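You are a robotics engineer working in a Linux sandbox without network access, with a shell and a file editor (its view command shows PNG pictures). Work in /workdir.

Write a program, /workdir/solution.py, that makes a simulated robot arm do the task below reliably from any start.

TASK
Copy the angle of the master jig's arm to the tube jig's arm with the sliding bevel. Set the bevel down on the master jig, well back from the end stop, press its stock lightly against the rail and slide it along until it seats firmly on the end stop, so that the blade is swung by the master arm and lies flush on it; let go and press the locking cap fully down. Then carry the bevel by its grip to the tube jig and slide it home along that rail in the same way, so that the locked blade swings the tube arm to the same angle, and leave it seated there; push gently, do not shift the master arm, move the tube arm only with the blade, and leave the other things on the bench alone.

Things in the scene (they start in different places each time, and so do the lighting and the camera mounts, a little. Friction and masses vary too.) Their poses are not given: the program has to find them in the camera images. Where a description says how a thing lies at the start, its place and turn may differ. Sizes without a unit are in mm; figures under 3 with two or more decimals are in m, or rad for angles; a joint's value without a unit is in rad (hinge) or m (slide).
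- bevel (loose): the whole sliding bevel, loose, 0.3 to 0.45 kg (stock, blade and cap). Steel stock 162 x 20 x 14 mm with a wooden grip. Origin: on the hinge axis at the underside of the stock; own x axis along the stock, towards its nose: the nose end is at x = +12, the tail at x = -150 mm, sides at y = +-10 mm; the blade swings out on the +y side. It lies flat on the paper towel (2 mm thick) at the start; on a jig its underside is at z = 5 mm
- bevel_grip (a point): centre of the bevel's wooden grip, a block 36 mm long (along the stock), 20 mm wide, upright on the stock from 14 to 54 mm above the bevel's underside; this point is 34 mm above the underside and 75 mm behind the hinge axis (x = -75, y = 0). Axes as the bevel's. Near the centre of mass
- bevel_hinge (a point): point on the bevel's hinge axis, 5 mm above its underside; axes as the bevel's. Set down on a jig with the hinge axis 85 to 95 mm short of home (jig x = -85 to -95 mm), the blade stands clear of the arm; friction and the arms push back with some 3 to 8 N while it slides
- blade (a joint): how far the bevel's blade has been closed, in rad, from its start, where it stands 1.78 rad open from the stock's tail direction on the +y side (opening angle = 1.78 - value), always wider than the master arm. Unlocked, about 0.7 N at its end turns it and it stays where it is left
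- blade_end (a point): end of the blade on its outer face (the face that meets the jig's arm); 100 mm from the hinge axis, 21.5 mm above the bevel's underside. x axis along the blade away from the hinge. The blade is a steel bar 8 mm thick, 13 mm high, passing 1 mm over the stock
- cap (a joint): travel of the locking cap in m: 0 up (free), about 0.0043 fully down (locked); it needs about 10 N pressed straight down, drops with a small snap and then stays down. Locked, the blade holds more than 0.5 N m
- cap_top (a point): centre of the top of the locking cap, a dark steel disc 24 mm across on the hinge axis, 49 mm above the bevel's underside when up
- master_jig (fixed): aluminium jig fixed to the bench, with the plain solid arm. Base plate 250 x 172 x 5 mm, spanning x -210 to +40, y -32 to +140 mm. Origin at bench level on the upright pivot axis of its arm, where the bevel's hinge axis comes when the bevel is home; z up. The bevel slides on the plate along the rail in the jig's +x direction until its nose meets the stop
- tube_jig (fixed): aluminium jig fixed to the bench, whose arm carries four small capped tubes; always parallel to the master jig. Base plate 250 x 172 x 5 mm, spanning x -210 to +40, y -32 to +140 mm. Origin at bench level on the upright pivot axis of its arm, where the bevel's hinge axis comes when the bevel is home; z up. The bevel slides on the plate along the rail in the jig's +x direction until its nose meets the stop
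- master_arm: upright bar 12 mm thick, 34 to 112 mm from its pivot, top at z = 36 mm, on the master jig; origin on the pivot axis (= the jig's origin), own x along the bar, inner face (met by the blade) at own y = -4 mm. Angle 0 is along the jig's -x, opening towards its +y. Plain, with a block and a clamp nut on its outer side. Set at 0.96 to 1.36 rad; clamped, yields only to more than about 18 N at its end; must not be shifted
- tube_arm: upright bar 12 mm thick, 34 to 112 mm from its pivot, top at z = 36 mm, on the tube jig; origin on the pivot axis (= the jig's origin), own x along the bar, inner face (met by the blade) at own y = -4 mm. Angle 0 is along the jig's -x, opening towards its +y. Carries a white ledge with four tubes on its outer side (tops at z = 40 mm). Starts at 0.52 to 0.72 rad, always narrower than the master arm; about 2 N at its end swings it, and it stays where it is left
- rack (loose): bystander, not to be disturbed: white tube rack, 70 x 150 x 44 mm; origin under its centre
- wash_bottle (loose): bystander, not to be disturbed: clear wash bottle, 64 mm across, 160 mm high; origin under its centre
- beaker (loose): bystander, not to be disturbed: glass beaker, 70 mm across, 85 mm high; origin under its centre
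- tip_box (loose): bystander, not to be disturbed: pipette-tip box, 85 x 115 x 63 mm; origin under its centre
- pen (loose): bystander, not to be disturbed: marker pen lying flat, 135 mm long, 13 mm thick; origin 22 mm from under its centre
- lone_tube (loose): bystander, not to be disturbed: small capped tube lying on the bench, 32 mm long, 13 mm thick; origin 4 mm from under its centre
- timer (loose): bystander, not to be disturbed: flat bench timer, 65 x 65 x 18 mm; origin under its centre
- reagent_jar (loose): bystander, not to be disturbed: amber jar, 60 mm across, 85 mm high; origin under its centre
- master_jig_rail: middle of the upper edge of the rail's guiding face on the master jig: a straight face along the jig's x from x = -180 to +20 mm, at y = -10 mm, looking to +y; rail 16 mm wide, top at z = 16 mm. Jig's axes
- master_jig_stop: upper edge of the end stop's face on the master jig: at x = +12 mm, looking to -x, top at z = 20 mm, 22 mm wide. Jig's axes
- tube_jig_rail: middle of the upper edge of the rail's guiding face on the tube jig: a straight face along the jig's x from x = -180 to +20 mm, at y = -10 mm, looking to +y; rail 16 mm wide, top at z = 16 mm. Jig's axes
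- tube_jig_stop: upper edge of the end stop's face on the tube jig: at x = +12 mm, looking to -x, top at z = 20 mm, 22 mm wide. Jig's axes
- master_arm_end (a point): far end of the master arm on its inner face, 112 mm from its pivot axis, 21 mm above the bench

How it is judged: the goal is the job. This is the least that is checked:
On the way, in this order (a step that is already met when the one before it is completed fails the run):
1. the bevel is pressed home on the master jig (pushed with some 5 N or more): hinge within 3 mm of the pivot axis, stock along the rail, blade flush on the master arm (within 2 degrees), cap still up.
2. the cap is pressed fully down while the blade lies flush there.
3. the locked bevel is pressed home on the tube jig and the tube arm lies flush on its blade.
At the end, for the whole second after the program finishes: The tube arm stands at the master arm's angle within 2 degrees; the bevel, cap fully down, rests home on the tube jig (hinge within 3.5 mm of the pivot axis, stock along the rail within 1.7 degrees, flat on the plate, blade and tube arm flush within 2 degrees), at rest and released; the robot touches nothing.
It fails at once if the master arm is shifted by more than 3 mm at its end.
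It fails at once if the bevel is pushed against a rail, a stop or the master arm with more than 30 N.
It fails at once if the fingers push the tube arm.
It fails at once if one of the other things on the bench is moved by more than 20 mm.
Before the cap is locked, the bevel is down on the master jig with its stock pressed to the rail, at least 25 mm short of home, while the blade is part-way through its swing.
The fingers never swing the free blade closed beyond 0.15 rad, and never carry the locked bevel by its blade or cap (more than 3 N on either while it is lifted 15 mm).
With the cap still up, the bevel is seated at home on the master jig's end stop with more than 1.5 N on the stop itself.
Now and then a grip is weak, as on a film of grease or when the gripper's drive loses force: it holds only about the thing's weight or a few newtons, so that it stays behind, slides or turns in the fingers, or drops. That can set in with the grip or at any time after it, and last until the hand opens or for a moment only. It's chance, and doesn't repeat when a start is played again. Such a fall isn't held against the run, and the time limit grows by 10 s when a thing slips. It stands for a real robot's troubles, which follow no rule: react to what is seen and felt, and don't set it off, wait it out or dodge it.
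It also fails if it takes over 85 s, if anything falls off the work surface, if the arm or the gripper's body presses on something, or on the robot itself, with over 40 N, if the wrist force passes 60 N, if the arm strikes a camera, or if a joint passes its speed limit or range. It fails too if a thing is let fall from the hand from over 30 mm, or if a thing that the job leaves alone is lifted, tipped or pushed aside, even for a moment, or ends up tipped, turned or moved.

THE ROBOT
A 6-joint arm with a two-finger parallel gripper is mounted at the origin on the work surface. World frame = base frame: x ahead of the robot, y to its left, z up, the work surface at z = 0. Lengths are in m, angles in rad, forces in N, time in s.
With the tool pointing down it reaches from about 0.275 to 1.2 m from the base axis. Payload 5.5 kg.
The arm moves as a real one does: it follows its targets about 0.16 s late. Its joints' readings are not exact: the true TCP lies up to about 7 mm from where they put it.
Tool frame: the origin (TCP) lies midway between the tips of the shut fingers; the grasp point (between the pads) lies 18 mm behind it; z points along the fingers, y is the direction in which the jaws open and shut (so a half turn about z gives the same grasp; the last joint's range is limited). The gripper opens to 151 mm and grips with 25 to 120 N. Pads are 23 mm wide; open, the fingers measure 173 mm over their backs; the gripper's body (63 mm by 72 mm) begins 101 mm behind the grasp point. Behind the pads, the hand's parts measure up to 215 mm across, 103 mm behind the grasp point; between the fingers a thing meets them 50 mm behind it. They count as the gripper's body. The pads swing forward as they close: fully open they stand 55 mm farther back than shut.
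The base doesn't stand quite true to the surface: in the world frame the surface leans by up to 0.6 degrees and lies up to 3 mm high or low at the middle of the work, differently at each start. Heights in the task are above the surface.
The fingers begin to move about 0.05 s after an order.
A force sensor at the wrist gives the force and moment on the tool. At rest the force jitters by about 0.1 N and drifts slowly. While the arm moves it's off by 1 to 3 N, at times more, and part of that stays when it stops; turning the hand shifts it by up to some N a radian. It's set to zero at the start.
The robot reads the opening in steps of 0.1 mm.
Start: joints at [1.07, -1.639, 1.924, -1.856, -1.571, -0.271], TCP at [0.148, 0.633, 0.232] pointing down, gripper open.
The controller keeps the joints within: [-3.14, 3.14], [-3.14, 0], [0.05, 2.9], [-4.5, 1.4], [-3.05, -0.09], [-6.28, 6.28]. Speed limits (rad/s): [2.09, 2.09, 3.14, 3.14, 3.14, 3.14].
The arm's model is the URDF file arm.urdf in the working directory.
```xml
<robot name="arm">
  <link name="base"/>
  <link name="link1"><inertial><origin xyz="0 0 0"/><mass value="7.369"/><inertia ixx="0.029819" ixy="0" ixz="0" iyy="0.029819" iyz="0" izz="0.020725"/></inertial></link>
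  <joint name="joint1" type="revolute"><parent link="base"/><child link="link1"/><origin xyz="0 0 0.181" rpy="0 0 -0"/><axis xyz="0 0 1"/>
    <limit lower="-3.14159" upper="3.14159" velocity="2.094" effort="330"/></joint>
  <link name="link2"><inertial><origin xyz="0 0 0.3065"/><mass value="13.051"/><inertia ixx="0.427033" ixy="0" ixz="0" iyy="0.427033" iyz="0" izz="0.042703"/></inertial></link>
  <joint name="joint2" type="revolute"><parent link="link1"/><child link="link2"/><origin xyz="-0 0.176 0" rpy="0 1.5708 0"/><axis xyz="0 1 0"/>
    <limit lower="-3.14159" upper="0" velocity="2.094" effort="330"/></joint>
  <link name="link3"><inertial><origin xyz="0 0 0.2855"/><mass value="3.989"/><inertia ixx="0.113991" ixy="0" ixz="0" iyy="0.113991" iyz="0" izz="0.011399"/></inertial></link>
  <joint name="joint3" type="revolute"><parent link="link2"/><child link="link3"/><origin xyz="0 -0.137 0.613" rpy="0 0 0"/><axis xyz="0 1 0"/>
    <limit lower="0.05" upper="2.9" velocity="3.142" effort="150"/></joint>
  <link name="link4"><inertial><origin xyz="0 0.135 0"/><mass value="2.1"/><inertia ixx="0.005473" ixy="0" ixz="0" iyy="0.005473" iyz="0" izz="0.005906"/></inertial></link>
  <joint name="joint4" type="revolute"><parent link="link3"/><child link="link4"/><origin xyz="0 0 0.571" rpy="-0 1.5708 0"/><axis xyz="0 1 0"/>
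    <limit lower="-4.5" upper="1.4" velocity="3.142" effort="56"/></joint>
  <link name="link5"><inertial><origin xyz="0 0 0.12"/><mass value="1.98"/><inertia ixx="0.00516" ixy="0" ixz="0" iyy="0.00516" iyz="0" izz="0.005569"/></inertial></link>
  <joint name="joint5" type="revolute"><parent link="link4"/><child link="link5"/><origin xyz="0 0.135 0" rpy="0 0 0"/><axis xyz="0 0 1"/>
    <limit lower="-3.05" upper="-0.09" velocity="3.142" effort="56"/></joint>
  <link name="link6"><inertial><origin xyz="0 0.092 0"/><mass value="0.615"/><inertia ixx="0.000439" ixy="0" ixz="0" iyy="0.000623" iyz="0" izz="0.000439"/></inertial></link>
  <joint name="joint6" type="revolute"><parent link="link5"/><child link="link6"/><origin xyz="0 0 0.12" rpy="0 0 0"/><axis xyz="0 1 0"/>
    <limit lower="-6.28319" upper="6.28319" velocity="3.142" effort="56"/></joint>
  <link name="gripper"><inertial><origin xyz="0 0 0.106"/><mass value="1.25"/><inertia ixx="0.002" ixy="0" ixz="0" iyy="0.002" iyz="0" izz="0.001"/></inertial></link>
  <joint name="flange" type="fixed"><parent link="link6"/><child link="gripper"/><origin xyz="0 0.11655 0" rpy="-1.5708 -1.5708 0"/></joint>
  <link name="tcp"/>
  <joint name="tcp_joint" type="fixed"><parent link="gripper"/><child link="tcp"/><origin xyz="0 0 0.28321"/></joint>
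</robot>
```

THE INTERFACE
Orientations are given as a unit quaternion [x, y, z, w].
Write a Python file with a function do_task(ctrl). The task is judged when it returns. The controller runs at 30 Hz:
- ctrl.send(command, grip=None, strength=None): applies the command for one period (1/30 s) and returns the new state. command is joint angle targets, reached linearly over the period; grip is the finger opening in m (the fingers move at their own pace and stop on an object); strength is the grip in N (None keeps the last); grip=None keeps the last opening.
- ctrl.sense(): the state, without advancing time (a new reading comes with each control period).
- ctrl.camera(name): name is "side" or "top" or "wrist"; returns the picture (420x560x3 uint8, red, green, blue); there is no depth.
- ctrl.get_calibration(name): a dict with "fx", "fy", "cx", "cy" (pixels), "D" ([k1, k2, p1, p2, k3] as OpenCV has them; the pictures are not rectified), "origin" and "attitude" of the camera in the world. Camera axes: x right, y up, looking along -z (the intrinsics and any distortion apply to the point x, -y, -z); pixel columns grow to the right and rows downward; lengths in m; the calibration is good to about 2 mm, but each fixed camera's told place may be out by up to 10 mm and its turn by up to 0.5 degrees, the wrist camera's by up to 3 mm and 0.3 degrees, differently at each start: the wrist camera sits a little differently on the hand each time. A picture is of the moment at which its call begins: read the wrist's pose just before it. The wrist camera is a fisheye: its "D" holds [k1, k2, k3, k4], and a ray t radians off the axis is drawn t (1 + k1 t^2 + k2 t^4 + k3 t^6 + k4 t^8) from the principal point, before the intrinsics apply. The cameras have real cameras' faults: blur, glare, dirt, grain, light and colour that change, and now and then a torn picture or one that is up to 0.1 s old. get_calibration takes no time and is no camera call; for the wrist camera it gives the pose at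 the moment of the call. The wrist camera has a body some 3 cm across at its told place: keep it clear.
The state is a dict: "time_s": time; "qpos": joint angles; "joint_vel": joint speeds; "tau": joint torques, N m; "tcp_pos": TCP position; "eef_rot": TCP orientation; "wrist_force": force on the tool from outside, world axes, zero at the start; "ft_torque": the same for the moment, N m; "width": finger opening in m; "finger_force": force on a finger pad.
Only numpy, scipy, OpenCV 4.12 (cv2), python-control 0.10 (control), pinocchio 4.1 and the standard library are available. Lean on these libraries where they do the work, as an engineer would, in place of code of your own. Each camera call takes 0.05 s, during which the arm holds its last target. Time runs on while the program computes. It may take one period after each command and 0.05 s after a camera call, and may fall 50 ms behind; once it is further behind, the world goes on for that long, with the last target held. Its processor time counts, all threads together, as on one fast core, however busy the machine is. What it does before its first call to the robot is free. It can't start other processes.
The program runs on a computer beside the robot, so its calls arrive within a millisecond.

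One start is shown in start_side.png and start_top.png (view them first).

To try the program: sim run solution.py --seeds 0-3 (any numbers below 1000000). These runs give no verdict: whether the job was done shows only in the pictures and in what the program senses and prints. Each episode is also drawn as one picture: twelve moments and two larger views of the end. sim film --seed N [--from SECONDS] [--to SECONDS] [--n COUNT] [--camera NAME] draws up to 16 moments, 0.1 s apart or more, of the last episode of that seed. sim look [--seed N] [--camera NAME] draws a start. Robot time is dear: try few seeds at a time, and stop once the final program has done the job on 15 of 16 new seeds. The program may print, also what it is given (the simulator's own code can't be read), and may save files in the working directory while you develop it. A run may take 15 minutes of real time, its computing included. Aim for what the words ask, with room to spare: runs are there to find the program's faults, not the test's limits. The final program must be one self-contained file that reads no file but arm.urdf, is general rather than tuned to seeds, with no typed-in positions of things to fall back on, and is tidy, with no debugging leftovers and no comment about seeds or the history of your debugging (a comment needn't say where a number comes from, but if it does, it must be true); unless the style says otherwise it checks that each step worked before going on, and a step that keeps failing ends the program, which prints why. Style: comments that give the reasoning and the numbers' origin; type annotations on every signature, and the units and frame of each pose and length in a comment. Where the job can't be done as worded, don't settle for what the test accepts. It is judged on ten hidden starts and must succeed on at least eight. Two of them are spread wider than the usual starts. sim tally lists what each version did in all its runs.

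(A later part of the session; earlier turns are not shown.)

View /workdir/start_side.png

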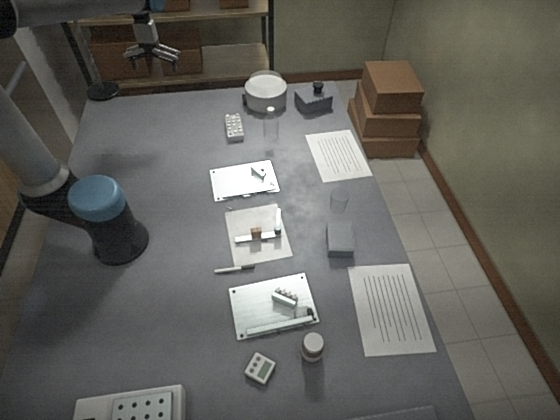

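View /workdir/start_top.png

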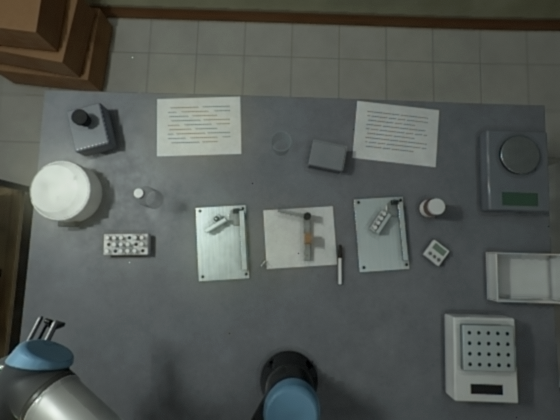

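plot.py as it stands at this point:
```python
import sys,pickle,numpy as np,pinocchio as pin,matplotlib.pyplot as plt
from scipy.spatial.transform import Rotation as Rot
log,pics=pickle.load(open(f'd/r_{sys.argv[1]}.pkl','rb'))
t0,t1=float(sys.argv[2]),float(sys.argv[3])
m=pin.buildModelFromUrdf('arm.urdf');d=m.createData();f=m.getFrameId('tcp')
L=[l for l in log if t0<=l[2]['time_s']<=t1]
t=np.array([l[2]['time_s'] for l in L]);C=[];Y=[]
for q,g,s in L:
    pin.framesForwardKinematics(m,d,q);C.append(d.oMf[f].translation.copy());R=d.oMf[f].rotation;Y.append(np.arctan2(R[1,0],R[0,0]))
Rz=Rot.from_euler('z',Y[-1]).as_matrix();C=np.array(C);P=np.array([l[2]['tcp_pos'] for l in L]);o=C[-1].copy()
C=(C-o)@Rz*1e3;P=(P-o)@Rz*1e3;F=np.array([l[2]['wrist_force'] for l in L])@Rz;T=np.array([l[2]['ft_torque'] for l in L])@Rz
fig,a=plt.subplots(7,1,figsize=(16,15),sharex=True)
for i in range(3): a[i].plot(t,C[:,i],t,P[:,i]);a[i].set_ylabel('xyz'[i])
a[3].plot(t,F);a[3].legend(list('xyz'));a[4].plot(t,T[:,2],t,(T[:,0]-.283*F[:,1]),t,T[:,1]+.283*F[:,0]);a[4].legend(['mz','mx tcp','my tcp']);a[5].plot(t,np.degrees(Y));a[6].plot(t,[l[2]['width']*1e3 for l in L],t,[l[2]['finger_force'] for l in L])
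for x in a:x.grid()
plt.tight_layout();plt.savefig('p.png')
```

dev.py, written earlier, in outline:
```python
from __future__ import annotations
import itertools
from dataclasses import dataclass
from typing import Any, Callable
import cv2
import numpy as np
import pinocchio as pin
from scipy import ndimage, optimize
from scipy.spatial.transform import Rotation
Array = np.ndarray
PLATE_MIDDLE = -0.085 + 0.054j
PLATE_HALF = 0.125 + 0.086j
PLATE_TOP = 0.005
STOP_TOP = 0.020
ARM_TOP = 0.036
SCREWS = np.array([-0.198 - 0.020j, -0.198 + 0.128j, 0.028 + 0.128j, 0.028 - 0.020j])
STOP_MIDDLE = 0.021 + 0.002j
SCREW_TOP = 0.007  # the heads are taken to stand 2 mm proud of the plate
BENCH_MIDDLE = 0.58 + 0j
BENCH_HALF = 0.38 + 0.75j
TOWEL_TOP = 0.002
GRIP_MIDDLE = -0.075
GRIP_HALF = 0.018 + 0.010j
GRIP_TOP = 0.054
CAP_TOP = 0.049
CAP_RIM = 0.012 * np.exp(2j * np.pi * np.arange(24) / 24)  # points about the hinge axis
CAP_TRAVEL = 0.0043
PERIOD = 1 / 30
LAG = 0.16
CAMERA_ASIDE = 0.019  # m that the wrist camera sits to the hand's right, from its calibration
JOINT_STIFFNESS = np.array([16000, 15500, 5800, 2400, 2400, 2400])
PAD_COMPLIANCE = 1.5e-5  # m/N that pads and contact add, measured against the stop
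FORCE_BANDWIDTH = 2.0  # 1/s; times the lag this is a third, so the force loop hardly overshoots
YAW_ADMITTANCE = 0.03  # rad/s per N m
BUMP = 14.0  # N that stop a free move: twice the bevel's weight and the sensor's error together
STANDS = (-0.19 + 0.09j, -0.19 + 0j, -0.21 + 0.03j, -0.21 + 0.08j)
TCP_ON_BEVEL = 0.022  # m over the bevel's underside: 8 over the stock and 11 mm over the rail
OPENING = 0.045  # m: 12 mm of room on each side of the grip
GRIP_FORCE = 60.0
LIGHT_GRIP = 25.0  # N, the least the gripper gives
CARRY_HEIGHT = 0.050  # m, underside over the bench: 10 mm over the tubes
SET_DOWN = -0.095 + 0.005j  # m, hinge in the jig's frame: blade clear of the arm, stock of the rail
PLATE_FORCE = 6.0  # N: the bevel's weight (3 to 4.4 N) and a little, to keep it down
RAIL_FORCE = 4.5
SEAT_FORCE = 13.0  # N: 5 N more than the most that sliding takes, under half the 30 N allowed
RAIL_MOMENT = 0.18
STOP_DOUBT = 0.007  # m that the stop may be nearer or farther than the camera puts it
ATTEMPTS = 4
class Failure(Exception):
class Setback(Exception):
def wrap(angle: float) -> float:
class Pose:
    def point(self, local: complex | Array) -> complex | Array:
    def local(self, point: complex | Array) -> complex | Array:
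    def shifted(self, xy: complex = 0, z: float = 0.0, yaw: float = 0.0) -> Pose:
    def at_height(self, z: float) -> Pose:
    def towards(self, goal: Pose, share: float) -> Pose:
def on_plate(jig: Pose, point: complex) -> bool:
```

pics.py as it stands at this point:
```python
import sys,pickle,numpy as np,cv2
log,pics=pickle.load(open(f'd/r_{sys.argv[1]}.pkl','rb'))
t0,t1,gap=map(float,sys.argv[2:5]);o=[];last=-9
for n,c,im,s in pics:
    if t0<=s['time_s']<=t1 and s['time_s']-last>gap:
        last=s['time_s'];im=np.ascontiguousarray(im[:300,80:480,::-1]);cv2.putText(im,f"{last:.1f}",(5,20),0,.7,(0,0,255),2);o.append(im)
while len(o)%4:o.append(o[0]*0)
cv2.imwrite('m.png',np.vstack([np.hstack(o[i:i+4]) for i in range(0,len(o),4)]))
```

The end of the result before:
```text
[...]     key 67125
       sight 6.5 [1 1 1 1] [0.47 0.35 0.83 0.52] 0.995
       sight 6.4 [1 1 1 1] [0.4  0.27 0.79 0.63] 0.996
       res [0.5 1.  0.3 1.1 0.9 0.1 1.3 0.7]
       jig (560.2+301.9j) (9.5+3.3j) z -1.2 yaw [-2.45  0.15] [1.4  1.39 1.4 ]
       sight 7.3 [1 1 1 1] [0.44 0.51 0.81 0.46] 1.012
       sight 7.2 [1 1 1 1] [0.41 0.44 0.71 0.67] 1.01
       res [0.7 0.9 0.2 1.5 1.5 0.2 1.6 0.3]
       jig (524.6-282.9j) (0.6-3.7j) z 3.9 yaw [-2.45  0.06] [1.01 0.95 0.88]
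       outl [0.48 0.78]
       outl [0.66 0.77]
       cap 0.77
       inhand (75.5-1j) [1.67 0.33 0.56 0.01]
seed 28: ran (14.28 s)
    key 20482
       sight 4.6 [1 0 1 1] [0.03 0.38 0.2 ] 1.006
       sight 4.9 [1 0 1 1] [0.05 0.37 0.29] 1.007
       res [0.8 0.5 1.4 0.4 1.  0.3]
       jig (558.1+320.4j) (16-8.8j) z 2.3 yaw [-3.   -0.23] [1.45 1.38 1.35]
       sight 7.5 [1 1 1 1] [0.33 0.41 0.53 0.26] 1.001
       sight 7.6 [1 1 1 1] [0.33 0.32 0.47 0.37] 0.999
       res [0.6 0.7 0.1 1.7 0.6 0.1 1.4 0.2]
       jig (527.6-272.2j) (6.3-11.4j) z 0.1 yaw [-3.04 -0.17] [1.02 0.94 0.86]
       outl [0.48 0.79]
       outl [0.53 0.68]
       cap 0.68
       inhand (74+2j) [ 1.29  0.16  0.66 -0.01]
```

```bash
cd /workdir; cat > r.sh <<'E'
cat dev.py $2 harness.py > t.py; sim run t.py --seeds $1 | grep -v -e sight -e ' res ' -e printed
E
sh r.sh 2-5
```

```text
seed 2: ran (54.03 s, 0.07 s of it while the program computed)
  peaks (forces smoothed over 0.04 s; joint_speed as a share of its limit): {'wrist_N': 12.92, 'joint_speed': 0.52}
    key 527
       jig (566.2+165.5j) (-6-4j) z -0.2 yaw [0.81 0.11] [0.91 0.88 0.58]
       jig (565.2-375.4j) (-9.8-6.7j) z -4.6 yaw [0.81 0.24] [1.34 1.31 1.28]
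       outl [0.46 0.77]
       outl [0.62 0.75]
       cap 0.76
       inhand (75-1j) [ 1.46 -0.01  0.21  0.  ]
       plate 0.8
       rail (-95+1j) 19.8333
       watch 0.95 (27, 30)
       watch 0.95 (27, 30)
     22.5 s  the bevel slipped in the fingers (attempt 1 for the master jig)
       outl [0.62 0.69]
       cap 0.56
       inhand (75-0.5j) [-0.42 -0.35  3.21  0.04]
       watch 0.96 (32, 30)
       plate 0.3
       rail (-95+1.5j) 31.6833
       watch 0.96 (32, 30)
       watch 0.96 (33, 30)
       watch 0.96 (33, 30)
     32.4 s  the bevel slipped in the fingers (attempt 2 for the master jig)
       outl [0.63 0.73]
       cap 0.72
       inhand (75-0.5j) [0.06 0.95 4.19 0.12]
       plate 0.5
       rail (-95+1.5j) 40.7167
       watch 0.96 (27, 30)
       watch 0.97 (27, 30)
     43.4 s  the bevel slipped in the fingers (attempt 3 for the master jig)
       outl [0.63 0.68]
       cap 0.58
       inhand (74.5-0.5j) [-0.42  0.02  3.47  0.08]
       watch 0.96 (33, 30)
       watch 0.96 (33, 30)
     50.4 s  the bevel slipped in the fingers (attempt 4 for the master jig)
    Gave up: the bevel could not be seated on the master jig.
seed 3: ran (56.98 s, 0.06 s of it while the program computed)
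  peaks (forces smoothed over 0.04 s; joint_speed as a share of its limit): {'wrist_N': 20.54, 'joint_speed': 0.58}
    key 21942
       jig (534.1+328.6j) (6.7+8.5j) z -1.8 yaw [1.12 0.12] [0.92 0.9  0.82]
       jig (558.4-263j) (1.9+4.4j) z -3.6 yaw [1.17 0.32] [1.38 1.3  1.27]
       outl [0.36 0.79]
       outl [0.62 0.8 ]
       cap 0.78
       inhand (76-0j) [ 1.04  0.28  0.23 -0.  ]
       watch 0.99 (29, 30)
       plate -0.2
       rail (-95+0.6j) 20.4917
       stop (-1.5-0.3j) 7.1 26.3917
       seat [-12.56   4.8    6.55   0.18] -0.05 (-0.4-0.7j)
       watch 0.94 (28, 30)
     27.9 s  bevel seated on the master jig
       captop 2.1
     32.8 s  cap stays 4.7 mm down
       cap 0.45
       inhand (78-2.5j) [ 0.05  2.1   4.59 -0.02]
       plate 0.0
       rail (-95-3j) 45.7583
       stop (0.5-4.5j) 8.5 52.225
       seat [-12.86   4.29   6.96   0.17] -0.2 (1.8-4.4j)
       watch 0.95 (27, 30)
     53.8 s  bevel seated on the tube jig
seed 4: ran (55.63 s, 0.05 s of it while the program computed)
  peaks (forces smoothed over 0.04 s; joint_speed as a share of its limit): {'wrist_N': 20.55, 'joint_speed': 0.58}
    key 67167
       jig (621.6+284.9j) (13+1.2j) z -0.5 yaw [-4.46  0.9 ] [0.86 0.83 0.79]
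       jig (577.5-285j) (12-5.5j) z 0.4 yaw [-4.48  0.63] [1.47 1.38 1.36]
       outl [0.38 0.75]
       outl [0.66 0.79]
       cap 0.78
       inhand (76+0j) [1.57 0.11 0.73 0.01]
       watch 0.99 (29, 30)
       watch 0.99 (29, 30)
       plate 1.2
       rail (-95+0.6j) 19.7167
       watch 0.99 (29, 30)
       stop (-0.8-0.3j) 6.6 25.8167
       seat [-12.76   4.83   6.93   0.18] -0.02 (0.4-0.7j)
       watch 0.89 (28, 30)
     27.4 s  bevel seated on the master jig
       captop 4.6
     31.8 s  cap stays 4.7 mm down
       cap 0.57
       inhand (79-1j) [ 0.16  2.17  3.62 -0.07]
       watch 0.99 (29, 30)
       plate 1.5
       rail (-95-1j) 43.85
       stop (2.4-3j) 8.2 50.85
       seat [-12.85   4.21   7.06   0.18] -0.28 (3.7-2.9j)
       watch 0.91 (28, 30)
     52.4 s  bevel seated on the tube jig
seed 5: ran (62.71 s, 0.17 s of it while the program computed)
  peaks (forces smoothed over 0.04 s; joint_speed as a share of its limit): {'wrist_N': 21.17, 'joint_speed': 0.54}
    key 96268
       jig (584.4+219.8j) (9-1j) z -0.9 yaw [0.69 0.48] [0.87 0.87 0.69]
       jig (593.1-382.3j) (8.8-9j) z -6.5 yaw [0.72 0.44] [1.22 1.15 1.13]
       outl [0.35 0.76]
       outl [0.62 0.72]
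       cap 0.76
       inhand (75.5-1j) [ 1.4   0.01  1.18 -0.01]
       watch 0.99 (31, 30)
       watch 0.96 (30, 31)
       watch 0.96 (30, 31)
       plate 6.3
     18.4 s  the bevel landed early: letting it lie flat and gripping it again
       cap 0.75
       inhand (75.5-3.5j) [ 0.98 -0.12  3.24 -0.01]
       rail (-95-1.6j) 20.5583
       stop (-0.4-2.5j) 6.8 26.7583
       seat [-12.54   4.73   6.31   0.18] -0.19 (0.5-2.8j)
       watch 0.92 (29, 29)
     28.3 s  bevel seated on the master jig
       captop -2.3
     34.0 s  cap stays 4.7 mm down
       cap 0.55
       inhand (72.5-2j) [ 0.55  1.04 -0.04  0.09]
     38.9 s  the bevel is not between the fingers (attempt 1 for the tube jig)
       outl [0.63 0.47]
       cap 0.54
       inhand (74.5-1.5j) [-0.14 -1.01  2.33  0.04]
       watch 0.99 (29, 30)
       watch 0.99 (29, 30)
       plate -0.2
       rail (-95-0.5j) 52.8583
       stop (-4.3-1.6j) 7.9 57.9583
       seat [-13.06   4.26   7.3    0.18] -0.15 (-2.9-1.6j)
       watch 0.92 (28, 29)
     59.5 s  bevel seated on the tube jig
seed 2 drawn, picture: /workdir/pics/film_24_2.png
seed 3 drawn, picture: /workdir/pics/film_24_3.png
seed 4 drawn, picture: /workdir/pics/film_24_4.png
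seed 5 drawn, picture: /workdir/pics/film_24_5.png
4 run
```

```bash
cd /workdir; cat > zoom.py <<'E'
import sys,pickle,numpy as np,cv2
rows=[]
for a in sys.argv[1:]:
    k,t0,t1,gap=a.split(',');t0,t1,gap=float(t0),float(t1),float(gap)
    log,pics=pickle.load(open(f'd/r_{k}.pkl','rb'));o=[];last=-9
    for n,c,im,s in pics:
        if t0<=s['time_s']<=t1 and s['time_s']-last>gap and s['width']<.025:
            last=s['time_s'];im=cv2.resize(im[120:280,220:300,::-1],None,fx=2.2,fy=2.2,interpolation=cv2.INTER_CUBIC);cv2.putText(im,f"{last:.1f}",(5,20),0,.7,(0,0,255),2);o.append(im)
    o=o[:11]
    while len(o)<11:o.append(o[0]*0)
    rows.append(np.hstack(o))
cv2.imwrite('m.png',np.vstack(rows))
E
python zoom.py 527,11,42,.9 96268,11,36,.7 21942,11,50,1.4 67167,20,50,1.2; python plot.py 96268 12 28.5
```

View /workdir/m.png

View /workdir/p.png

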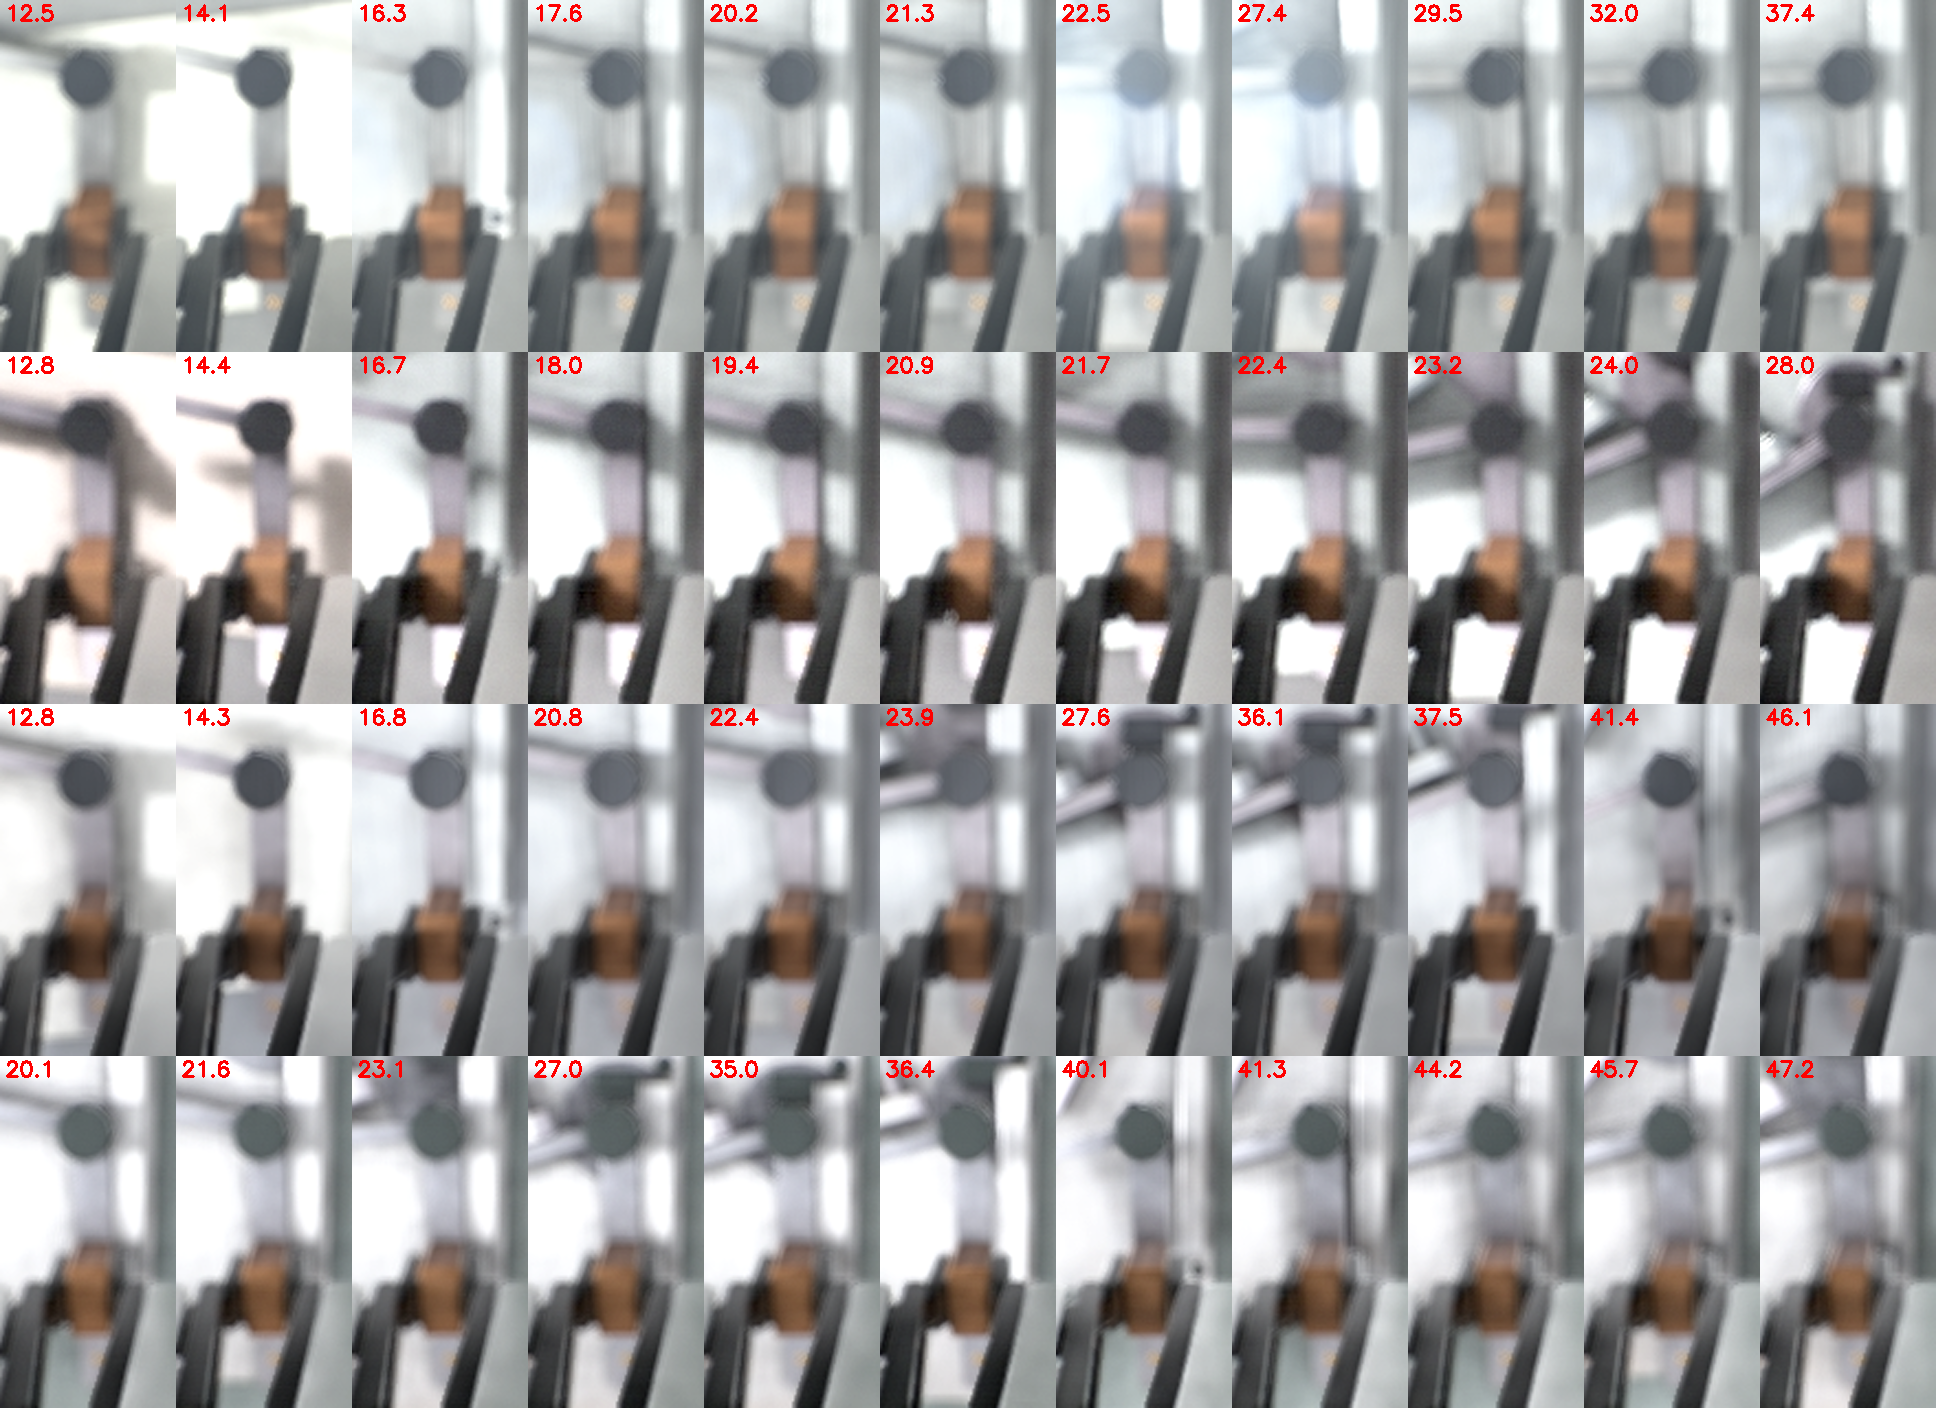

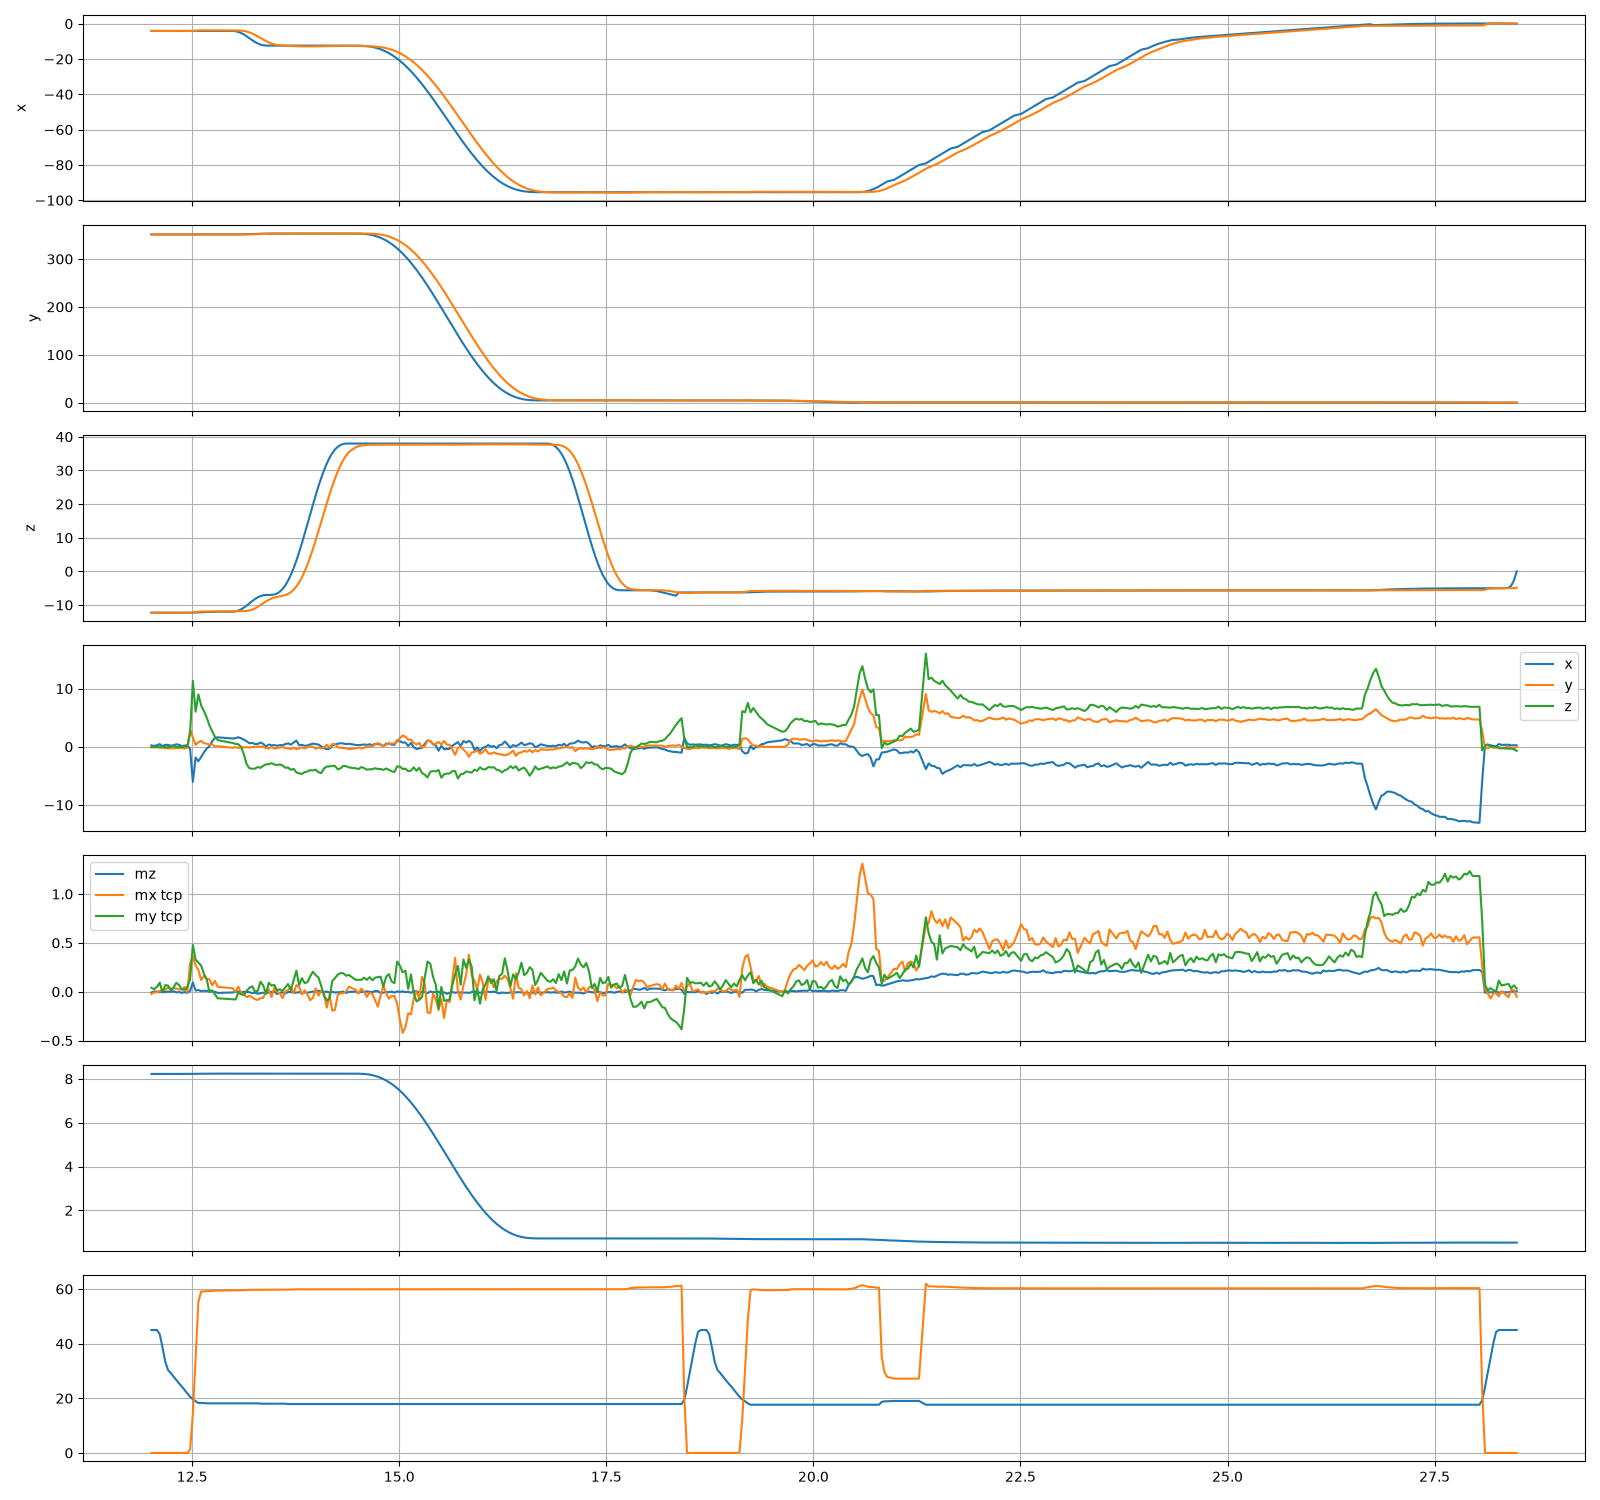

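```bash
cd /workdir; cat > t3.py <<'E'
from dev import *
import glob,pickle,sys,io,contextlib
def hand(s):
    R=Rotation.from_quat(s['eef_rot']).as_matrix();return Pose(complex(*s['tcp_pos'][:2]),s['tcp_pos'][2],np.arctan2(R[1,0],R[0,0]))
class W2(GripWatch):
    knee=.3
    def _wood(s,im):
        w=GripWatch._wood(s,im); top=np.percentile(w,97)
        return np.clip(w/top,s.lo,s.hi).astype(np.float32)
for lo,hi in [(-9,9),(.1,.4),(.2,.5),(.15,.3),(.5,.8)]:
  W2.lo,W2.hi=lo,hi;print(lo,hi)
  for k in (527,96268,21942,67167,78755):
    log,pics=pickle.load(open(f'd/r_{k}.pkl','rb'));T=np.array([l[2]['time_s'] for l in log]);Wd=np.array([l[2]['width'] for l in log])
    w=None;out=[];last=0
    for n,c,im,s in pics:
        t=s['time_s']
        if n!='wrist' or s['width']>.022: continue
        if (Wd[(T>last)&(T<=t)]>.03).any(): w=W2(View(im,c,True),hand(s));out.append(0)
        last=t
        with contextlib.redirect_stdout(io.StringIO()): out[-1]=max(out[-1],round(w.shift(im)*1e3,1))
    print('  ',k,out)
E
python t3.py
```

```text
-9 9
   527 [3.0, 3.0, 3.0, 3.0]
   96268 [1.0, 0, 0, 1.0]
   21942 [1.0, 0]
   67167 [1.0, 1.0]
   78755 [0, 0, 1.0, 0, 0]
0.1 0.4
   527 [2.0, 2.0, 2.0, 2.0]
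   96268 [1.0, 0, 0, 1.0]
   21942 [1.0, 0]
   67167 [1.0, 1.0]
   78755 [0, 0, 0, 0, 0]
0.2 0.5
   527 [2.0, 2.0, 2.0, 2.0]
   96268 [1.0, 0, 0, 1.0]
   21942 [1.0, 0]
   67167 [1.0, 1.0]
   78755 [0, 0, 0, 0, 0]
0.15 0.3
   527 [2.0, 1.0, 1.0, 1.0]
   96268 [1.0, 0, 0, 1.0]
   21942 [1.0, 1.0]
   67167 [1.0, 0]
   78755 [0, 0, 0, 0, 0]
0.5 0.8
   527 [3.0, 2.0, 2.0, 2.0]
   96268 [1.0, 0, 0, 1.0]
   21942 [1.0, 1.0]
   67167 [1.0, 1.0]
   78755 [0, 0, 0, 0, 0]
```

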